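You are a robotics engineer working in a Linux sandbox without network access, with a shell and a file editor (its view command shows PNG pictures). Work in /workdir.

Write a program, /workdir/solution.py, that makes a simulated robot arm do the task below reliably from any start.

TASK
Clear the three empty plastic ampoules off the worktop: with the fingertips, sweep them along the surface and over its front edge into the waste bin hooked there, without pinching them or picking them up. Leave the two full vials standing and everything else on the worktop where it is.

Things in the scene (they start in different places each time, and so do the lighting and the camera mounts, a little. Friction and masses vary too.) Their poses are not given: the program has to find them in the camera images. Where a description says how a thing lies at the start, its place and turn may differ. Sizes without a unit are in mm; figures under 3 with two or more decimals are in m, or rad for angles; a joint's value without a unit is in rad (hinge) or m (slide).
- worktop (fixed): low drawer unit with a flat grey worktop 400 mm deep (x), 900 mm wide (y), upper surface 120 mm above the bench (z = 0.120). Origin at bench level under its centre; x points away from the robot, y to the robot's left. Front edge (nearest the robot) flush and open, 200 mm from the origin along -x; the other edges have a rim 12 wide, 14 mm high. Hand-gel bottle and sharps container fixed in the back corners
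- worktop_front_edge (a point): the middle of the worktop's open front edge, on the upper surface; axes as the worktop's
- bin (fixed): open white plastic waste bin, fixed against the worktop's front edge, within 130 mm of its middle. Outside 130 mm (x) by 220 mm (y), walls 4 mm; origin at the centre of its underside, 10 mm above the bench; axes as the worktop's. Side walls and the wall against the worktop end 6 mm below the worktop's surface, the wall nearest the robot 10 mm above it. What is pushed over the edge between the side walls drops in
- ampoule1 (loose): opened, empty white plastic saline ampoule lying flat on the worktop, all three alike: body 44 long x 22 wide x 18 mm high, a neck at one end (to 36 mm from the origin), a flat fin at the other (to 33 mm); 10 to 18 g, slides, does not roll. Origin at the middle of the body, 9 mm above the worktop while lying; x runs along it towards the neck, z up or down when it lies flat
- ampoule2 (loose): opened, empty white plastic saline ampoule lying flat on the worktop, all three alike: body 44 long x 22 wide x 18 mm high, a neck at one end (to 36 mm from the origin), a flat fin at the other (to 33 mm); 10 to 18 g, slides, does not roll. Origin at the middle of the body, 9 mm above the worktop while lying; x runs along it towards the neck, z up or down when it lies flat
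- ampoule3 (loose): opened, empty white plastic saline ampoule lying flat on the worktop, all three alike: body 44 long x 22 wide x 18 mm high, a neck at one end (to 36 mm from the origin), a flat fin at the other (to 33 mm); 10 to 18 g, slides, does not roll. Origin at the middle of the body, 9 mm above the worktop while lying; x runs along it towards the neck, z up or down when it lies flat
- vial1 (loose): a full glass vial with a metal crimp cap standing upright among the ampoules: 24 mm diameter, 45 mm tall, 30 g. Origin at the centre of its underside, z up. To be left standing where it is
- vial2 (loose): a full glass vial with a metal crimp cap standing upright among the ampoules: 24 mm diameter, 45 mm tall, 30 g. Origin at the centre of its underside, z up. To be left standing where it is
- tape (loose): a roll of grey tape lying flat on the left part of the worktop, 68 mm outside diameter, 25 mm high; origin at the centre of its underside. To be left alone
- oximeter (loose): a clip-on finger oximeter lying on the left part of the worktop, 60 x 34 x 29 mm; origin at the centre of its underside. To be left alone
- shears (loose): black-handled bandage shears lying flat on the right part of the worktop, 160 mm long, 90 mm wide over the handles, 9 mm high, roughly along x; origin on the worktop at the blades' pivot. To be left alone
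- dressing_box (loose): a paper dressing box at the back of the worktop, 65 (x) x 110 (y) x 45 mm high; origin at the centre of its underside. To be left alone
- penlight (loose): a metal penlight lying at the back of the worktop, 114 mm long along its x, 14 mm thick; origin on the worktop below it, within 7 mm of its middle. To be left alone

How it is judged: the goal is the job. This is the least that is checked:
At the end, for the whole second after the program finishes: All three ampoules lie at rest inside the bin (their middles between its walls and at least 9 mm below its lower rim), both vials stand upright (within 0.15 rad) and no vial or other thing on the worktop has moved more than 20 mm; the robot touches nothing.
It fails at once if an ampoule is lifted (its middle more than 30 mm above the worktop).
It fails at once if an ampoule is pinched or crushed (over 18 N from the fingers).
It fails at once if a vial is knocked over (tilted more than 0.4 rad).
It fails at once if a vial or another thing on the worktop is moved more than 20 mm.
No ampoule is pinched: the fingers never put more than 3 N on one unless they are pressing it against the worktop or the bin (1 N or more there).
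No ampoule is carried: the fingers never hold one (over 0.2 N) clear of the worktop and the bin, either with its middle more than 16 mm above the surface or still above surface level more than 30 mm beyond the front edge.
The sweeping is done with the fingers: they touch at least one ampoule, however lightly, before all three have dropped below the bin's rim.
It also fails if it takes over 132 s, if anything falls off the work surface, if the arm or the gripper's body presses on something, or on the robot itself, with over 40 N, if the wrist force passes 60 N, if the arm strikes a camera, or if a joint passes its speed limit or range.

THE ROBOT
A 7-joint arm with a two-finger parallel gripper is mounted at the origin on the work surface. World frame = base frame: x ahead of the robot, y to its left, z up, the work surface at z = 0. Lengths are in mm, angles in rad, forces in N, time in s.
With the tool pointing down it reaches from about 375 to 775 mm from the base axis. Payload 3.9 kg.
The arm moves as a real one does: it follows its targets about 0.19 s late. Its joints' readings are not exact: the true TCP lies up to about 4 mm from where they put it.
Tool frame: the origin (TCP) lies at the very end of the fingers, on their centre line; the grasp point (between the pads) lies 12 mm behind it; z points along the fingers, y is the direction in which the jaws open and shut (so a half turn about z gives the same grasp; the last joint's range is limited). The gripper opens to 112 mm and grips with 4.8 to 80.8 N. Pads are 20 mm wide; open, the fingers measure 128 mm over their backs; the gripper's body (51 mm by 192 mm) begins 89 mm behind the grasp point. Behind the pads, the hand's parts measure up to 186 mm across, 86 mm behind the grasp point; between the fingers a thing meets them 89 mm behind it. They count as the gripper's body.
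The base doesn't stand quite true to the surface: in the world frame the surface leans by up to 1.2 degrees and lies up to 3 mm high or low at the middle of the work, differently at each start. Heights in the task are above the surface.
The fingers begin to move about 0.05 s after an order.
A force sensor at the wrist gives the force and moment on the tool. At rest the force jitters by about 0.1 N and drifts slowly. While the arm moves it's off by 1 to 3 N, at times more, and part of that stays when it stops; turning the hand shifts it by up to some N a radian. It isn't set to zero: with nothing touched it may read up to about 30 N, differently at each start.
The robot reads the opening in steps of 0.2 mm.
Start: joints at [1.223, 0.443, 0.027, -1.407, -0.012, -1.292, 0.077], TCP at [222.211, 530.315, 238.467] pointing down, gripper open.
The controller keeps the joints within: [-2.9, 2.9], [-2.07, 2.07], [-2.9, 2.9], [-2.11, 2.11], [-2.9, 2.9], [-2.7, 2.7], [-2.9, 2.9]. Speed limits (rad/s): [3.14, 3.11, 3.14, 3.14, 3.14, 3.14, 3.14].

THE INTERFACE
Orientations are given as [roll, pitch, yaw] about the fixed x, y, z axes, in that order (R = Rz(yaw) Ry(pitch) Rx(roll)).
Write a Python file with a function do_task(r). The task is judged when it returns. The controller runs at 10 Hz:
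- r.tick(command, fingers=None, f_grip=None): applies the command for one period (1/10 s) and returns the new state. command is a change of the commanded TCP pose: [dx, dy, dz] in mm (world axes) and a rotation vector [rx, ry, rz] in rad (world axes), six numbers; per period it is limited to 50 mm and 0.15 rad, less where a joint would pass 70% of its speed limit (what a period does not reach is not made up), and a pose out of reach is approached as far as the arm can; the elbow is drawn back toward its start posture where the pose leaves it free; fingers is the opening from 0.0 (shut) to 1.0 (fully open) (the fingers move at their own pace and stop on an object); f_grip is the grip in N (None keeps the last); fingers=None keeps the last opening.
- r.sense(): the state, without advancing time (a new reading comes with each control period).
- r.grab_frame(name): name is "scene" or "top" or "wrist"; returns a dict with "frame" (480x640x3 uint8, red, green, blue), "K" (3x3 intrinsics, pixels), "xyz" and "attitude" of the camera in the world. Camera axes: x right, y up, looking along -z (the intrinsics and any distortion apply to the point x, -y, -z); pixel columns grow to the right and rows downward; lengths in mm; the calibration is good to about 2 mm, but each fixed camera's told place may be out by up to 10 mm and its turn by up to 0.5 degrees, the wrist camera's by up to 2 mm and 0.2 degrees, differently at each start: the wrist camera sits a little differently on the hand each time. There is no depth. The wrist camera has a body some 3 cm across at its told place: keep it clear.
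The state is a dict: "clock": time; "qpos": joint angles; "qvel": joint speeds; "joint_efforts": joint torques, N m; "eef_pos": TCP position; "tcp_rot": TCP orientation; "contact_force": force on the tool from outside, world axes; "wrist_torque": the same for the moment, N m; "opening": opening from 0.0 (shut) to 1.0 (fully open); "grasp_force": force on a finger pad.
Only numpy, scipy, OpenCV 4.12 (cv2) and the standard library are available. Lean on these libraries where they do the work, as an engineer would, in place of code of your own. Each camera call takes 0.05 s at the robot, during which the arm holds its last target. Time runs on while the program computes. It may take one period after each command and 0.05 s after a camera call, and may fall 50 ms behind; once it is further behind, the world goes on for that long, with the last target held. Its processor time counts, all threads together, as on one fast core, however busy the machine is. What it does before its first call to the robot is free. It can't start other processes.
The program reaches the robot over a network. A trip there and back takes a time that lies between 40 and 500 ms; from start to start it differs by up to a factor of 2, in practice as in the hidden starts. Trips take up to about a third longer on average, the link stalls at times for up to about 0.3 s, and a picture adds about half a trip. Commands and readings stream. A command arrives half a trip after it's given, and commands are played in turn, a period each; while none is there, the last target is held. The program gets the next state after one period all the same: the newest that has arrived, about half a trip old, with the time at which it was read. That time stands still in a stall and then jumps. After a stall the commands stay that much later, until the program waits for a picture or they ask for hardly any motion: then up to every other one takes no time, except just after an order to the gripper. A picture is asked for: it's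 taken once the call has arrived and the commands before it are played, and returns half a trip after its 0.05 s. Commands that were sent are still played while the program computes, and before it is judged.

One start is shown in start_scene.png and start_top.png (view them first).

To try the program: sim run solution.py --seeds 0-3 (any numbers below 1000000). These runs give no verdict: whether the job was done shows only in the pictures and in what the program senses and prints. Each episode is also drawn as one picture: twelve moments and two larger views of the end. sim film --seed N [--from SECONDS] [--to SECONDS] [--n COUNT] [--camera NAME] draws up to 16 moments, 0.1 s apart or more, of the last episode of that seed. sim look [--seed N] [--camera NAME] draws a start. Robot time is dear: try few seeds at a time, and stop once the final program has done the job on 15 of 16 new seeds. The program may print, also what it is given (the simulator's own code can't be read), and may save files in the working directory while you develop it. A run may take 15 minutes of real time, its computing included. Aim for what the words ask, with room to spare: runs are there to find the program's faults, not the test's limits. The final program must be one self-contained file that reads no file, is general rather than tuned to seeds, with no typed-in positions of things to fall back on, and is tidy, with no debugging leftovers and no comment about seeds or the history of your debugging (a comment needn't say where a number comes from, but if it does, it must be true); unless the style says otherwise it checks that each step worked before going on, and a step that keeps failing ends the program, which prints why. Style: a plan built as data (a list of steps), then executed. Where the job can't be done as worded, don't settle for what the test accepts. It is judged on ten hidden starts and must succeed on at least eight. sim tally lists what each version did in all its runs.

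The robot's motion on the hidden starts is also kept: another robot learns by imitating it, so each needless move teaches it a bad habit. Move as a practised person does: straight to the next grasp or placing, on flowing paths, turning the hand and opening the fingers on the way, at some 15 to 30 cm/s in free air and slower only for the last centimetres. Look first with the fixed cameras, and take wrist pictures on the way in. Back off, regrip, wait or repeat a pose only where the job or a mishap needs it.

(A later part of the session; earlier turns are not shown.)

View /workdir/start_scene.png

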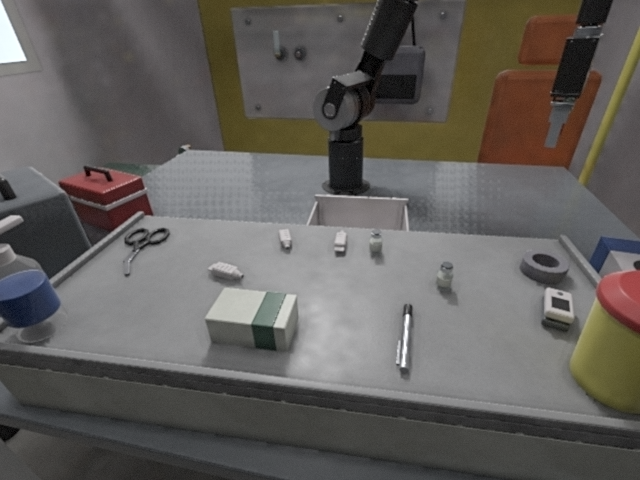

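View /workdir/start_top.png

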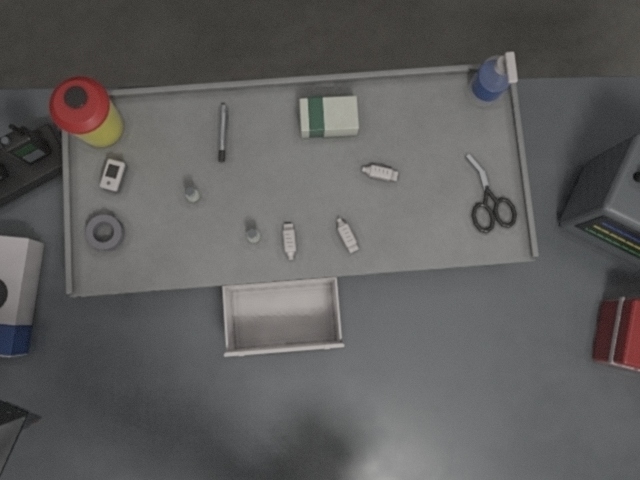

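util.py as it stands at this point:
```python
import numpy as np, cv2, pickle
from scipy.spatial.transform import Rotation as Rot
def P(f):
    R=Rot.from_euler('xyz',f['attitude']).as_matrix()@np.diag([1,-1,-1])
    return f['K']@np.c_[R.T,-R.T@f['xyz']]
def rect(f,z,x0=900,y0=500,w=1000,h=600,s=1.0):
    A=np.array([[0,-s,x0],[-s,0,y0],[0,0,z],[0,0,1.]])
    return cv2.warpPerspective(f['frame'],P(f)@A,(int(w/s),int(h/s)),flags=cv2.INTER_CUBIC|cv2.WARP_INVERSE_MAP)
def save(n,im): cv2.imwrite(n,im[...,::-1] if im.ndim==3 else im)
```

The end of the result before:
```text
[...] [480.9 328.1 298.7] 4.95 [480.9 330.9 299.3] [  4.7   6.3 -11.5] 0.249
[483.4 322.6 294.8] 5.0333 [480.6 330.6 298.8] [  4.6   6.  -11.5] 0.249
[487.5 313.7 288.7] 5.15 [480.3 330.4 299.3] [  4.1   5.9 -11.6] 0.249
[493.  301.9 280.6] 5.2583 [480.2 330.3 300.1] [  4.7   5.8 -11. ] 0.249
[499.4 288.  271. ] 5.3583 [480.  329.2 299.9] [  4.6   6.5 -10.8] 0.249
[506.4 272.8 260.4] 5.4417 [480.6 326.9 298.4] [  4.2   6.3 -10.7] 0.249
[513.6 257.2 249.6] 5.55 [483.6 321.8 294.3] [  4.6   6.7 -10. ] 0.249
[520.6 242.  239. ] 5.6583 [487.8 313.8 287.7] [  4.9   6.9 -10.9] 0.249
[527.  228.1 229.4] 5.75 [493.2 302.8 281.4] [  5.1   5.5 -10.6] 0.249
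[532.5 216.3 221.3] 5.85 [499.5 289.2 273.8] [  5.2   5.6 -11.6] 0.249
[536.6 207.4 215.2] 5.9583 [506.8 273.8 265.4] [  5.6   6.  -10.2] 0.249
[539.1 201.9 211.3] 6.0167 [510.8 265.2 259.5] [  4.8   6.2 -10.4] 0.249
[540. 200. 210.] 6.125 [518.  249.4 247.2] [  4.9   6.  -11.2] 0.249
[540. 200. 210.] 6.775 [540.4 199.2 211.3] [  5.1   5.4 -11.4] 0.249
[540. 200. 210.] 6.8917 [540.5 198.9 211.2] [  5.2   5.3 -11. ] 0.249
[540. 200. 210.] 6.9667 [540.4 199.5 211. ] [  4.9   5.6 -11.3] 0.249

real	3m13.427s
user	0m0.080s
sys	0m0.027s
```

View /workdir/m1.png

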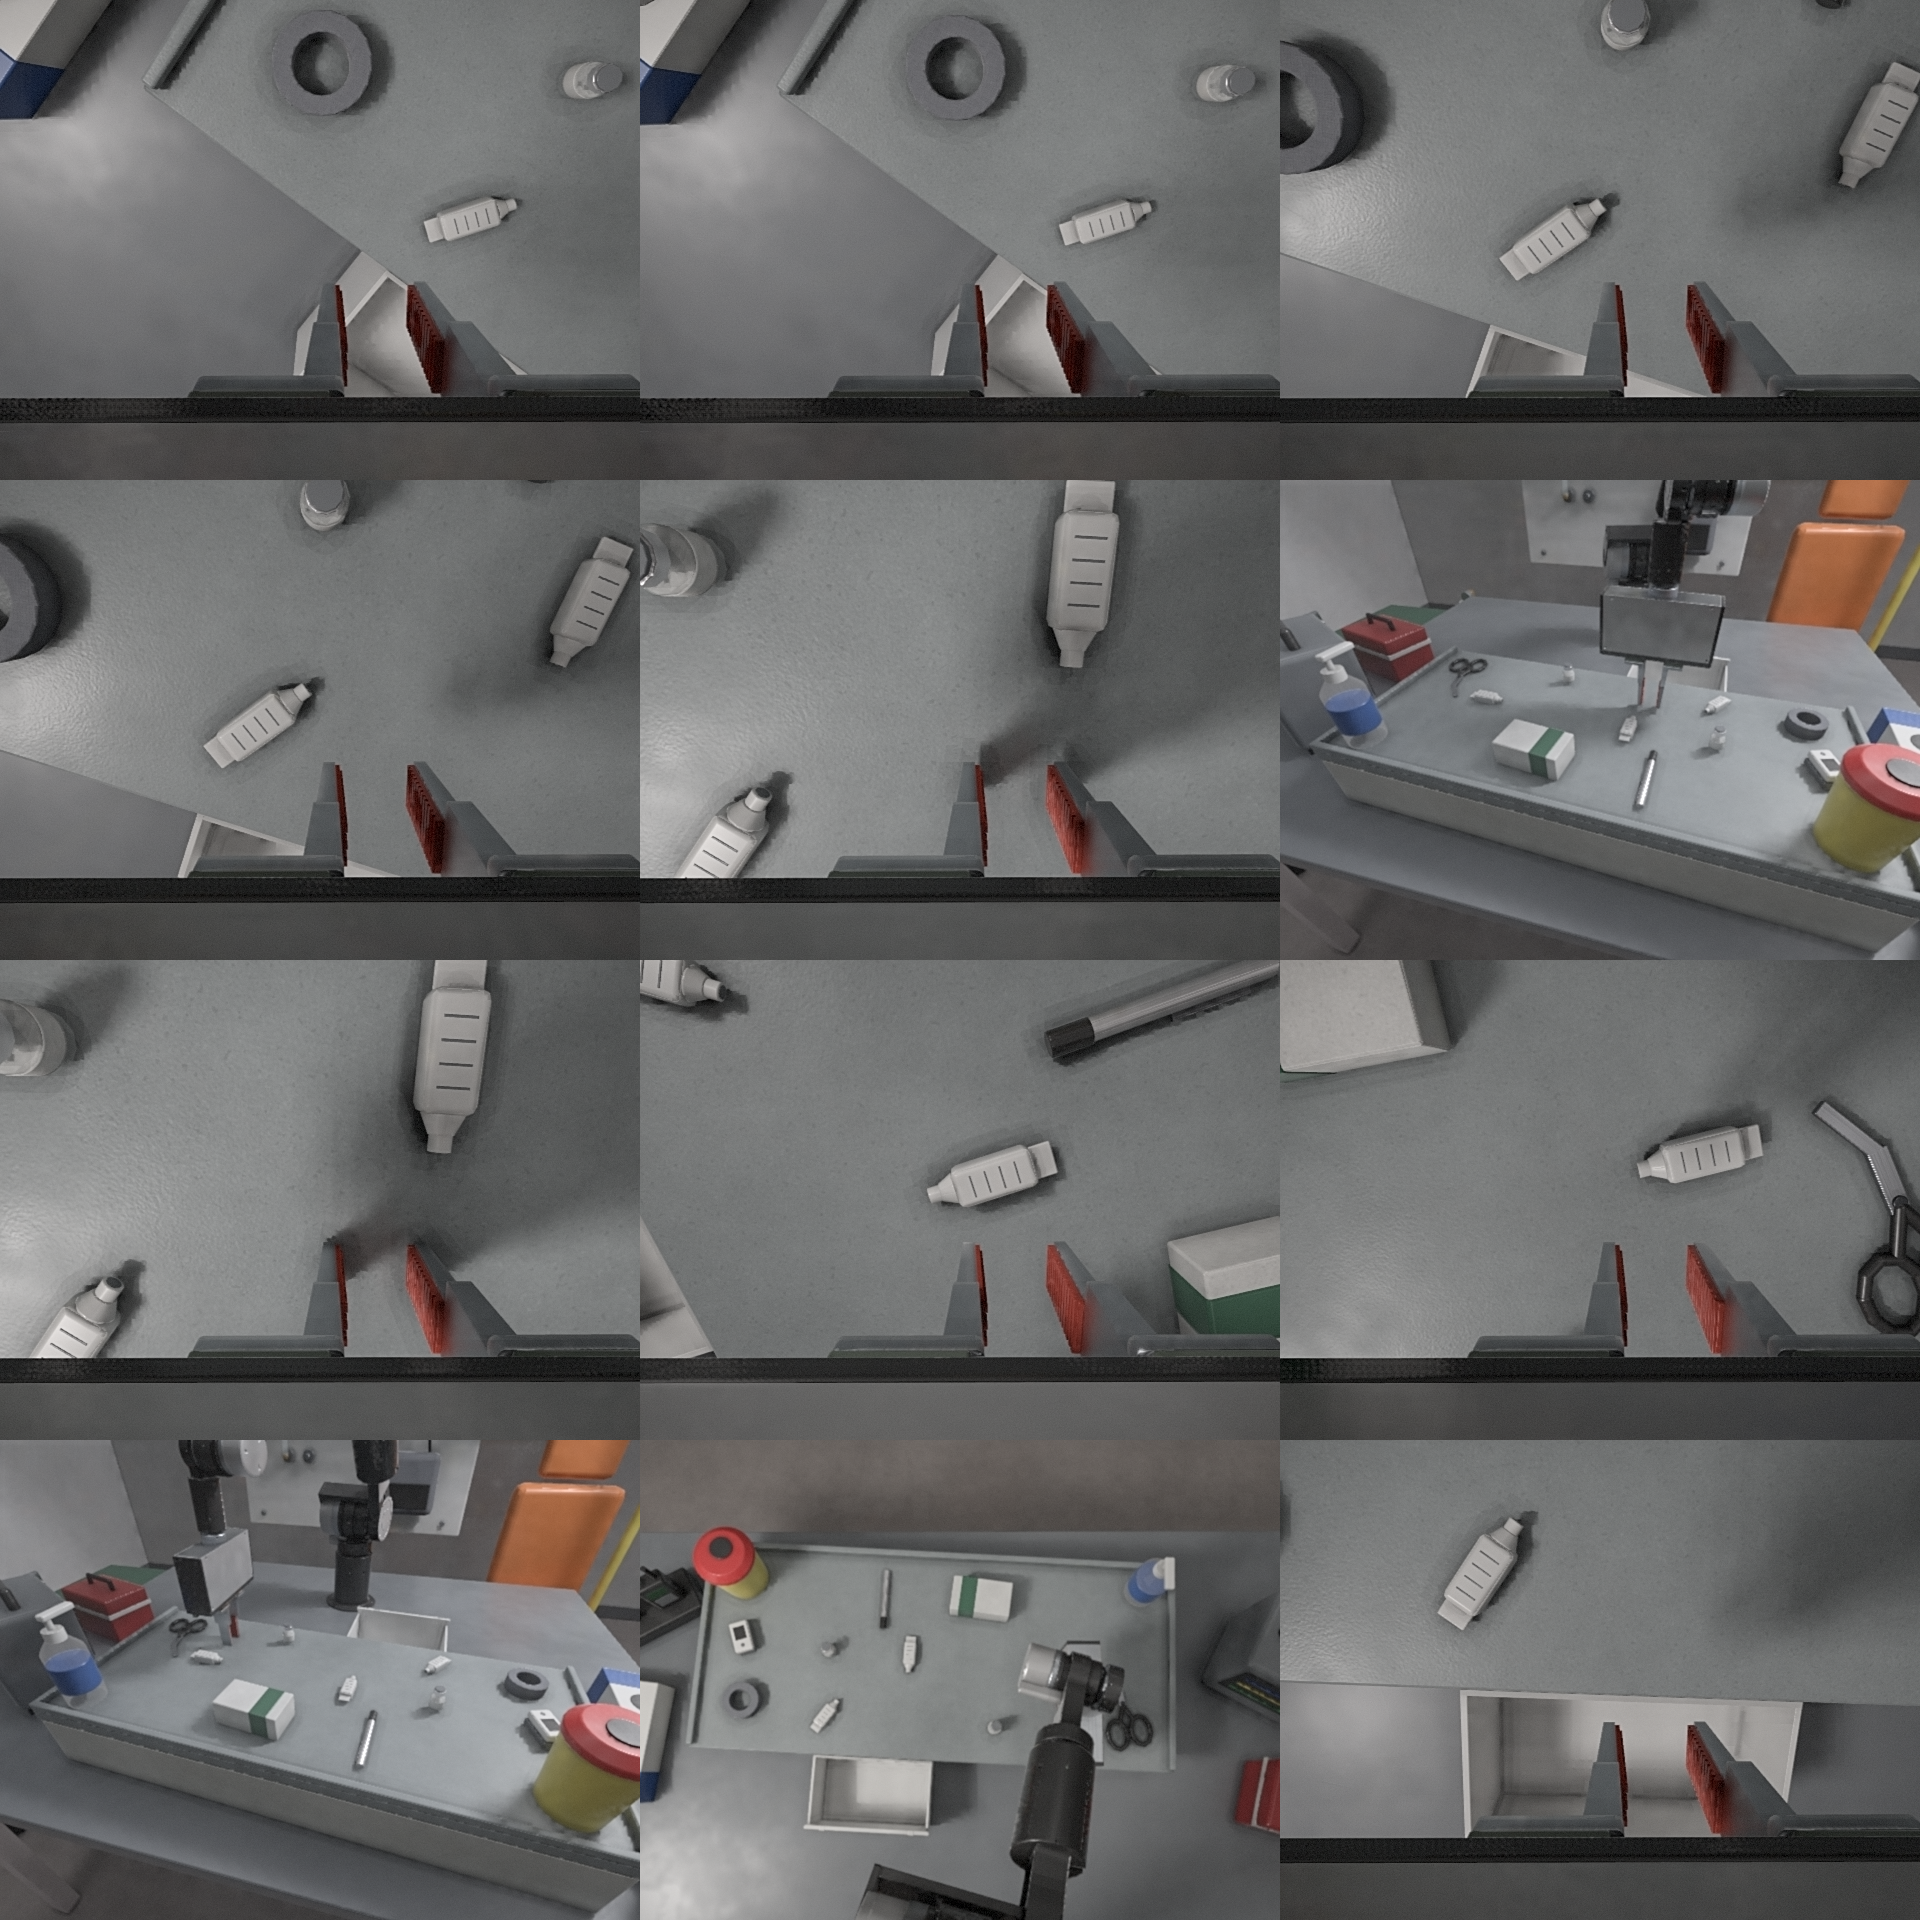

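```bash
cd /workdir; mkdir -p looks; time (for s in $(seq 0 59); do p=$(sim look --seed $s --camera top | awk '{print $2}'); mv $p looks/top_$s.png; done; for s in $(seq 0 11); do p=$(sim look --seed $s --camera wrist | awk '{print $2}'); mv $p looks/wrist_$s.png; done)
python3 -c "
from util import *
log,pics=pickle.load(open('ex0.pkl','rb'))
z=lambda im,x,y,w=160,h=160,k=4: cv2.resize(im[y:y+h,x:x+w],None,fx=k,fy=k,interpolation=cv2.INTER_CUBIC)
w=cv2.imread('looks/wrist_0.png')[...,::-1]
save('m1.png',np.vstack([np.hstack([z(pics[9]['frame'],275,135),z(pics[5]['frame'],190,160),z(pics[2]['frame'],390,140)]),np.hstack([z(w,130,260),z(w,470,260),z(pics[9]['frame'],300,260)])]))
"
```

View /workdir/m1.png

```text

real	5m53.342s
user	0m4.870s
sys	0m2.129s
```

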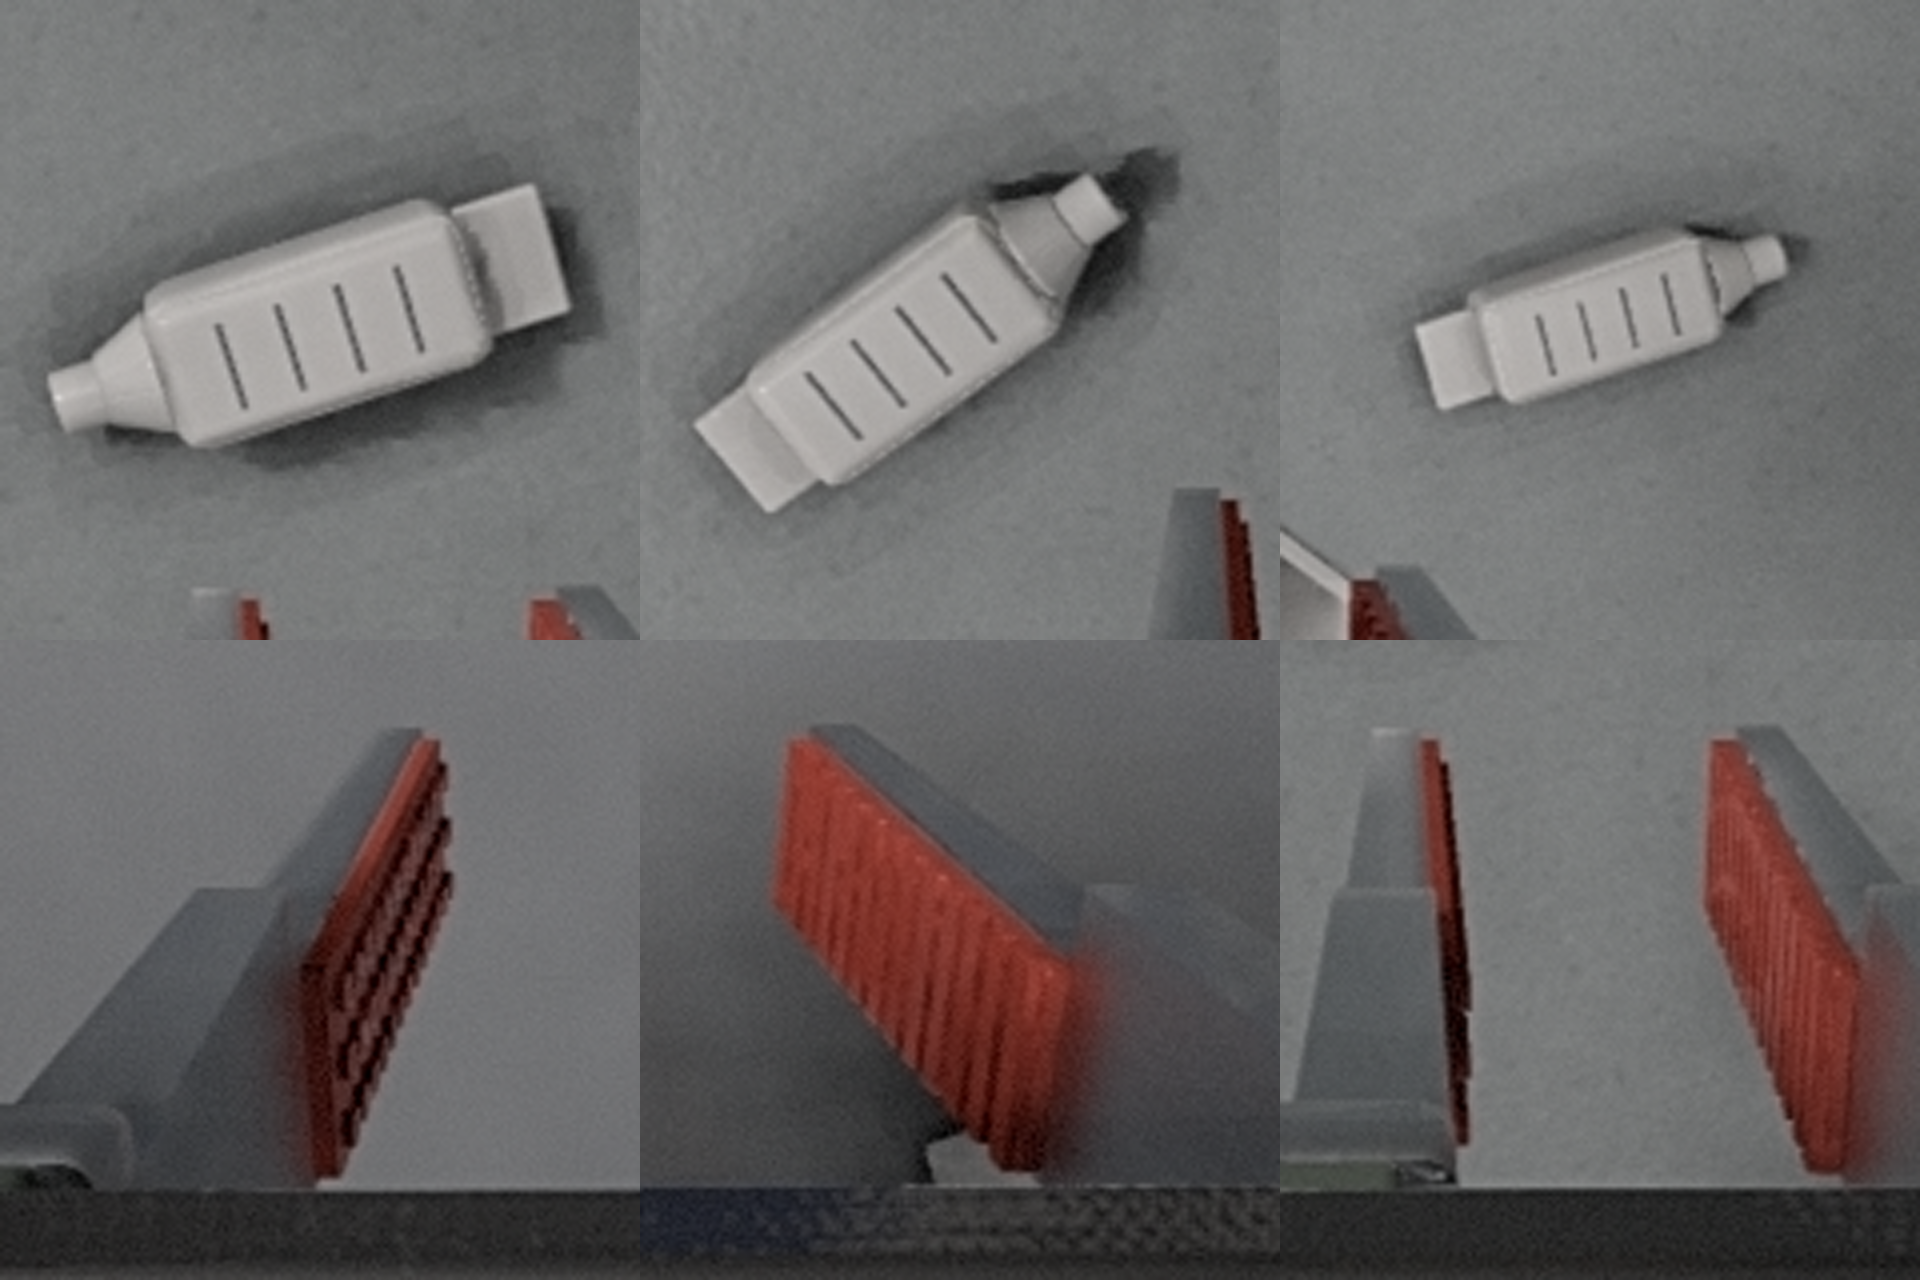

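```bash
cd /workdir; python3 -c "
from util import *
for k in range(2):
  ims=[]
  for s in range(12+24*k,36+24*k):
    im=cv2.imread('looks/top_%d.png'%s)[100:400,60:580].copy(); cv2.putText(im,str(s),(5,290),0,0.8,(0,255,255),2); ims.append(im)
  cv2.imwrite('m%d.png'%(k+1),np.vstack([np.hstack(ims[i:i+4]) for i in range(0,24,4)]))
for s in range(12):
  im=cv2.imread('looks/wrist_%d.png'%s).astype(float)
  red=(im[...,2]/(im[...,1]+5)>1.6)&(im[...,2]>40); red[395:]=0; red[:250]=0
  o=[]
  for a,b in ((0,320),(400,640)):
    y,x=np.nonzero(red[:,a:b]); o+=[x.min()+a,x.max()+a,y.min()]
  print(s,o)
"
```

View /workdir/m1.png

View /workdir/m2.png

```text
0 [np.int64(204), np.int64(241), np.int64(286), np.int64(504), np.int64(583), np.int64(285)]
1 [np.int64(202), np.int64(236), np.int64(290), np.int64(501), np.int64(565), np.int64(286)]
2 [np.int64(201), np.int64(242), np.int64(286), np.int64(503), np.int64(583), np.int64(286)]
3 [np.int64(202), np.int64(240), np.int64(283), np.int64(504), np.int64(579), np.int64(284)]
4 [np.int64(205), np.int64(241), np.int64(286), np.int64(502), np.int64(577), np.int64(281)]
5 [np.int64(205), np.int64(240), np.int64(279), np.int64(504), np.int64(582), np.int64(280)]
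6 [np.int64(204), np.int64(241), np.int64(284), np.int64(505), np.int64(583), np.int64(284)]
7 [np.int64(201), np.int64(239), np.int64(284), np.int64(503), np.int64(578), np.int64(283)]
8 [np.int64(200), np.int64(239), np.int64(286), np.int64(502), np.int64(579), np.int64(285)]
9 [np.int64(207), np.int64(240), np.int64(287), np.int64(505), np.int64(583), np.int64(283)]
10 [np.int64(201), np.int64(237), np.int64(286), np.int64(499), np.int64(571), np.int64(284)]
11 [np.int64(204), np.int64(243), np.int64(286), np.int64(504), np.int64(580), np.int64(286)]
```

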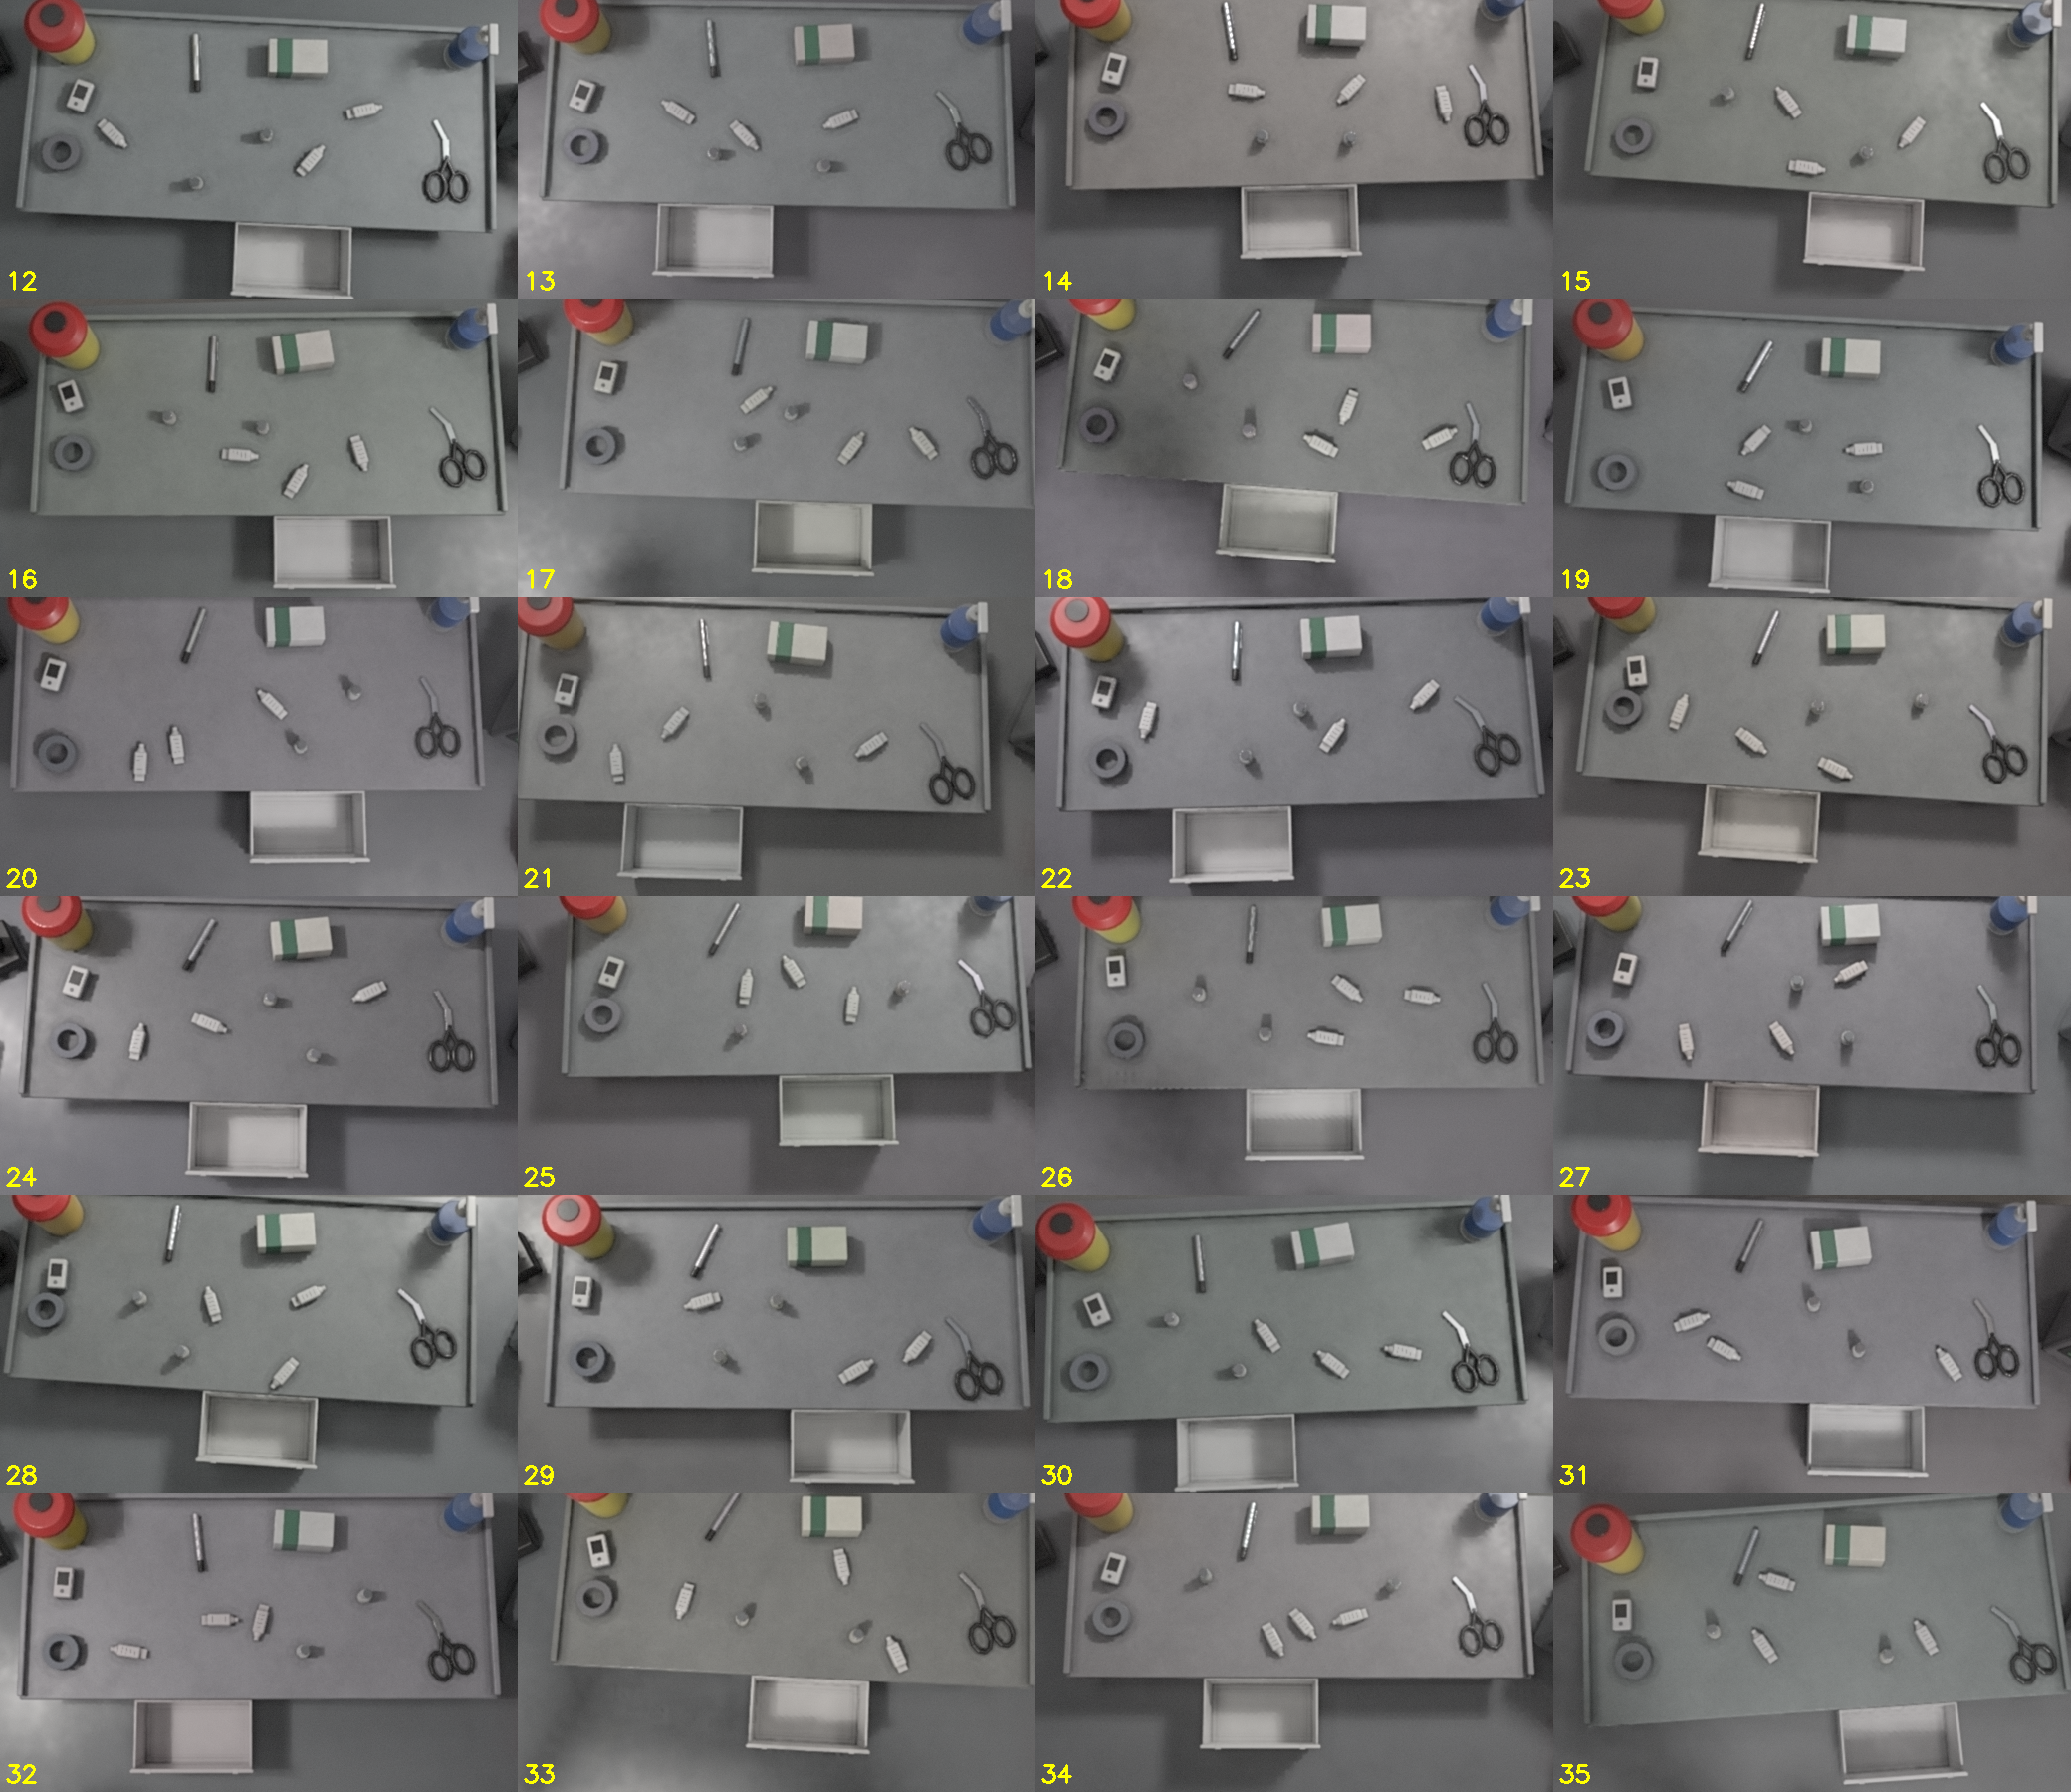

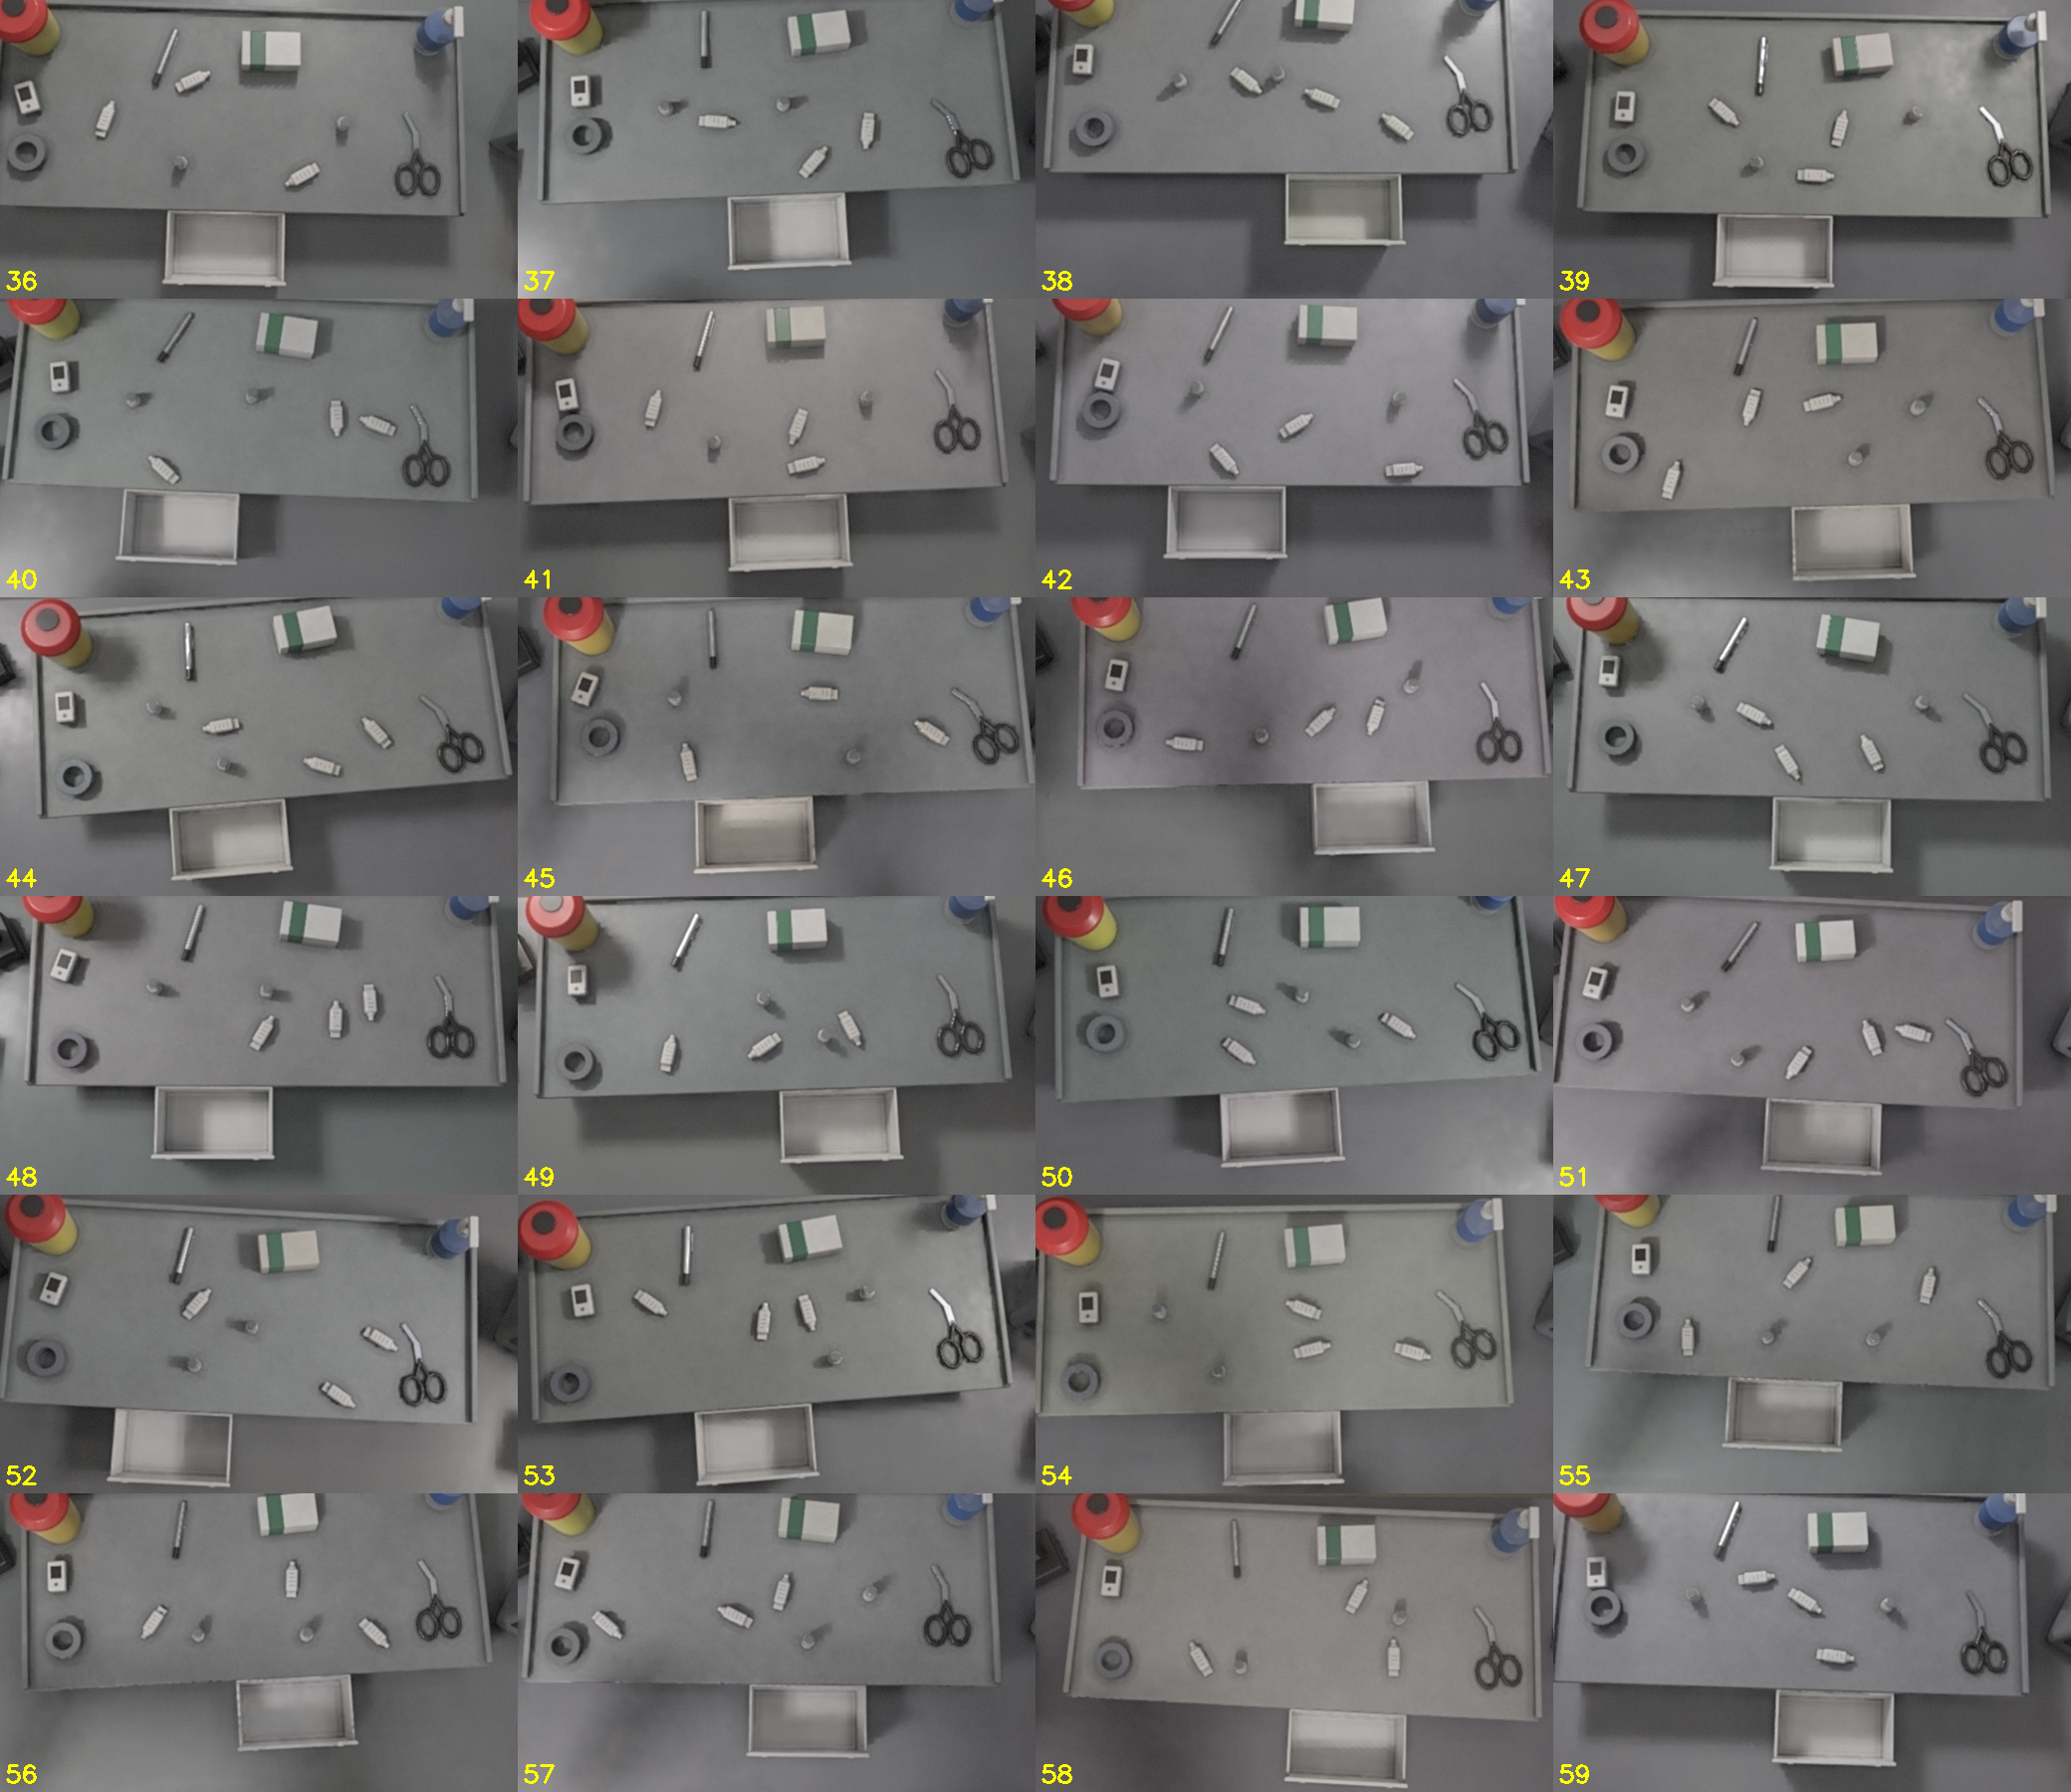

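```bash
cd /workdir; cat > t1.py <<'E'
from util import *
log,pics=pickle.load(open('ex0.pkl','rb'))
amps=[(540,262),(655,103),(622,-195)]
zs=[126.9,125.3,121.9]
s=0.4
def tmpl(s,sp=8,hl=5.5):
    k=8; xs=(np.arange(int(34/s)*k)+.5)/k*s; xs-=xs.mean(); ys=(np.arange(int(15/s)*k)+.5)/k*s; ys-=ys.mean()
    t=1-0.6*((np.abs(np.abs(np.abs(xs)-sp)-sp/2)<0.35)[None]&(np.abs(ys)<hl)[:,None])
    return cv2.GaussianBlur(cv2.resize(t.astype('f4'),None,fx=1/k,fy=1/k,interpolation=cv2.INTER_AREA),(0,0),0.5/s)
T=tmpl(s); out=[]
def patch(f,c,a,z,w,h,s):
    R=np.array([[np.cos(a),-np.sin(a)],[np.sin(a),np.cos(a)]])*s
    o=np.array(c)-R@[(w-1)/2,(h-1)/2]
    A=np.array([[*R[0],o[0]],[*R[1],o[1]],[0,0,z],[0,0,1]])
    g=cv2.cvtColor(f['frame'],cv2.COLOR_RGB2GRAY).astype('f4')
    return cv2.warpPerspective(g,P(f)@A,(w,h),flags=cv2.INTER_CUBIC|cv2.WARP_INVERSE_MAP),A
for i,f in enumerate(pics):
    if f['name']!='wrist': continue
    for j,c in enumerate(amps):
        z=zs[j]+18; best=(0,)
        for a in np.arange(0,np.pi,np.pi/24):
            im,A=patch(f,c,a,z,260,260,s); im=cv2.GaussianBlur(im,(0,0),1)
            m=cv2.matchTemplate(im,T,cv2.TM_CCOEFF_NORMED); _,v,_,l=cv2.minMaxLoc(m)
            if v>best[0] and im[l[1]:l[1]+T.shape[0],l[0]:l[0]+T.shape[1]].min()>30: best=(v,a,l,im,A)
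        if best[0]<0.6: continue
        v,a,l,im,A=best
        W=np.float32([[1,0,l[0]],[0,1,l[1]]])
        cc,W=cv2.findTransformECC(T,im,W,cv2.MOTION_AFFINE,(3,50,1e-5),None,1)
        ctr=A@np.r_[W@[(T.shape[1]-1)/2,(T.shape[0]-1)/2,1],1]
        sx,sy=np.linalg.norm(W[:,:2],axis=0); ang=a+np.arctan2(W[1,0],W[0,0])
        H=f['xyz'][2]-z
        print(i,j,'ncc %.2f %.3f'%(v,cc),ctr[:2].round(1),'ang %.3f sx %.4f sy %.3f H %.0f dz %.1f'%(ang,sx,sy,H,H-H/sx),(ctr[:2]-f['xyz'][:2]).round())
        out.append(patch(f,ctr[:2],ang,z,450,200,0.2)[0])
out+=[out[0]*0]*(-len(out)%4)
cv2.imwrite('m1.png',np.vstack([np.hstack(out[i:i+4]) for i in range(0,len(out),4)]))
E
python3 t1.py
```

View /workdir/m1.png

```text
2 0 ncc 0.92 0.935 [527.9 259.1] ang 2.516 sx 0.9992 sy 1.054 H 346 dz -0.3 [  -0. -133.]
3 0 ncc 0.93 0.942 [527.9 259. ] ang 2.513 sx 0.9993 sy 1.042 H 346 dz -0.3 [  -5. -132.]
4 0 ncc 0.95 0.975 [526.6 258.7] ang 2.512 sx 1.0055 sy 1.055 H 262 dz 1.4 [-77.   7.]
5 0 ncc 0.93 0.971 [526.5 258.7] ang 2.512 sx 1.0063 sy 1.054 H 255 dz 1.6 [-82.  16.]
6 1 ncc 0.73 0.787 [645.1 104.5] ang -0.083 sx 0.9988 sy 1.034 H 183 dz -0.2 [  8. -45.]
8 1 ncc 0.76 0.803 [645.2 104.4] ang -0.077 sx 0.9988 sy 1.026 H 173 dz -0.2 [  8. -46.]
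9 1 ncc 0.92 0.980 [646.  102.3] ang -0.055 sx 1.0017 sy 1.039 H 240 dz 0.4 [ -4. -55.]
10 2 ncc 0.85 0.892 [ 614.6 -191.7] ang 1.513 sx 0.9976 sy 1.012 H 251 dz -0.6 [-56. -38.]
13 0 ncc 0.95 0.973 [526.3 260.3] ang 2.504 sx 1.0051 sy 1.076 H 267 dz 1.4 [-11.  70.]
[ WARN:0@5.815] global loadsave.cpp:1063 imwrite_ Unsupported depth image for selected encoder is fallbacked to CV_8U.
```

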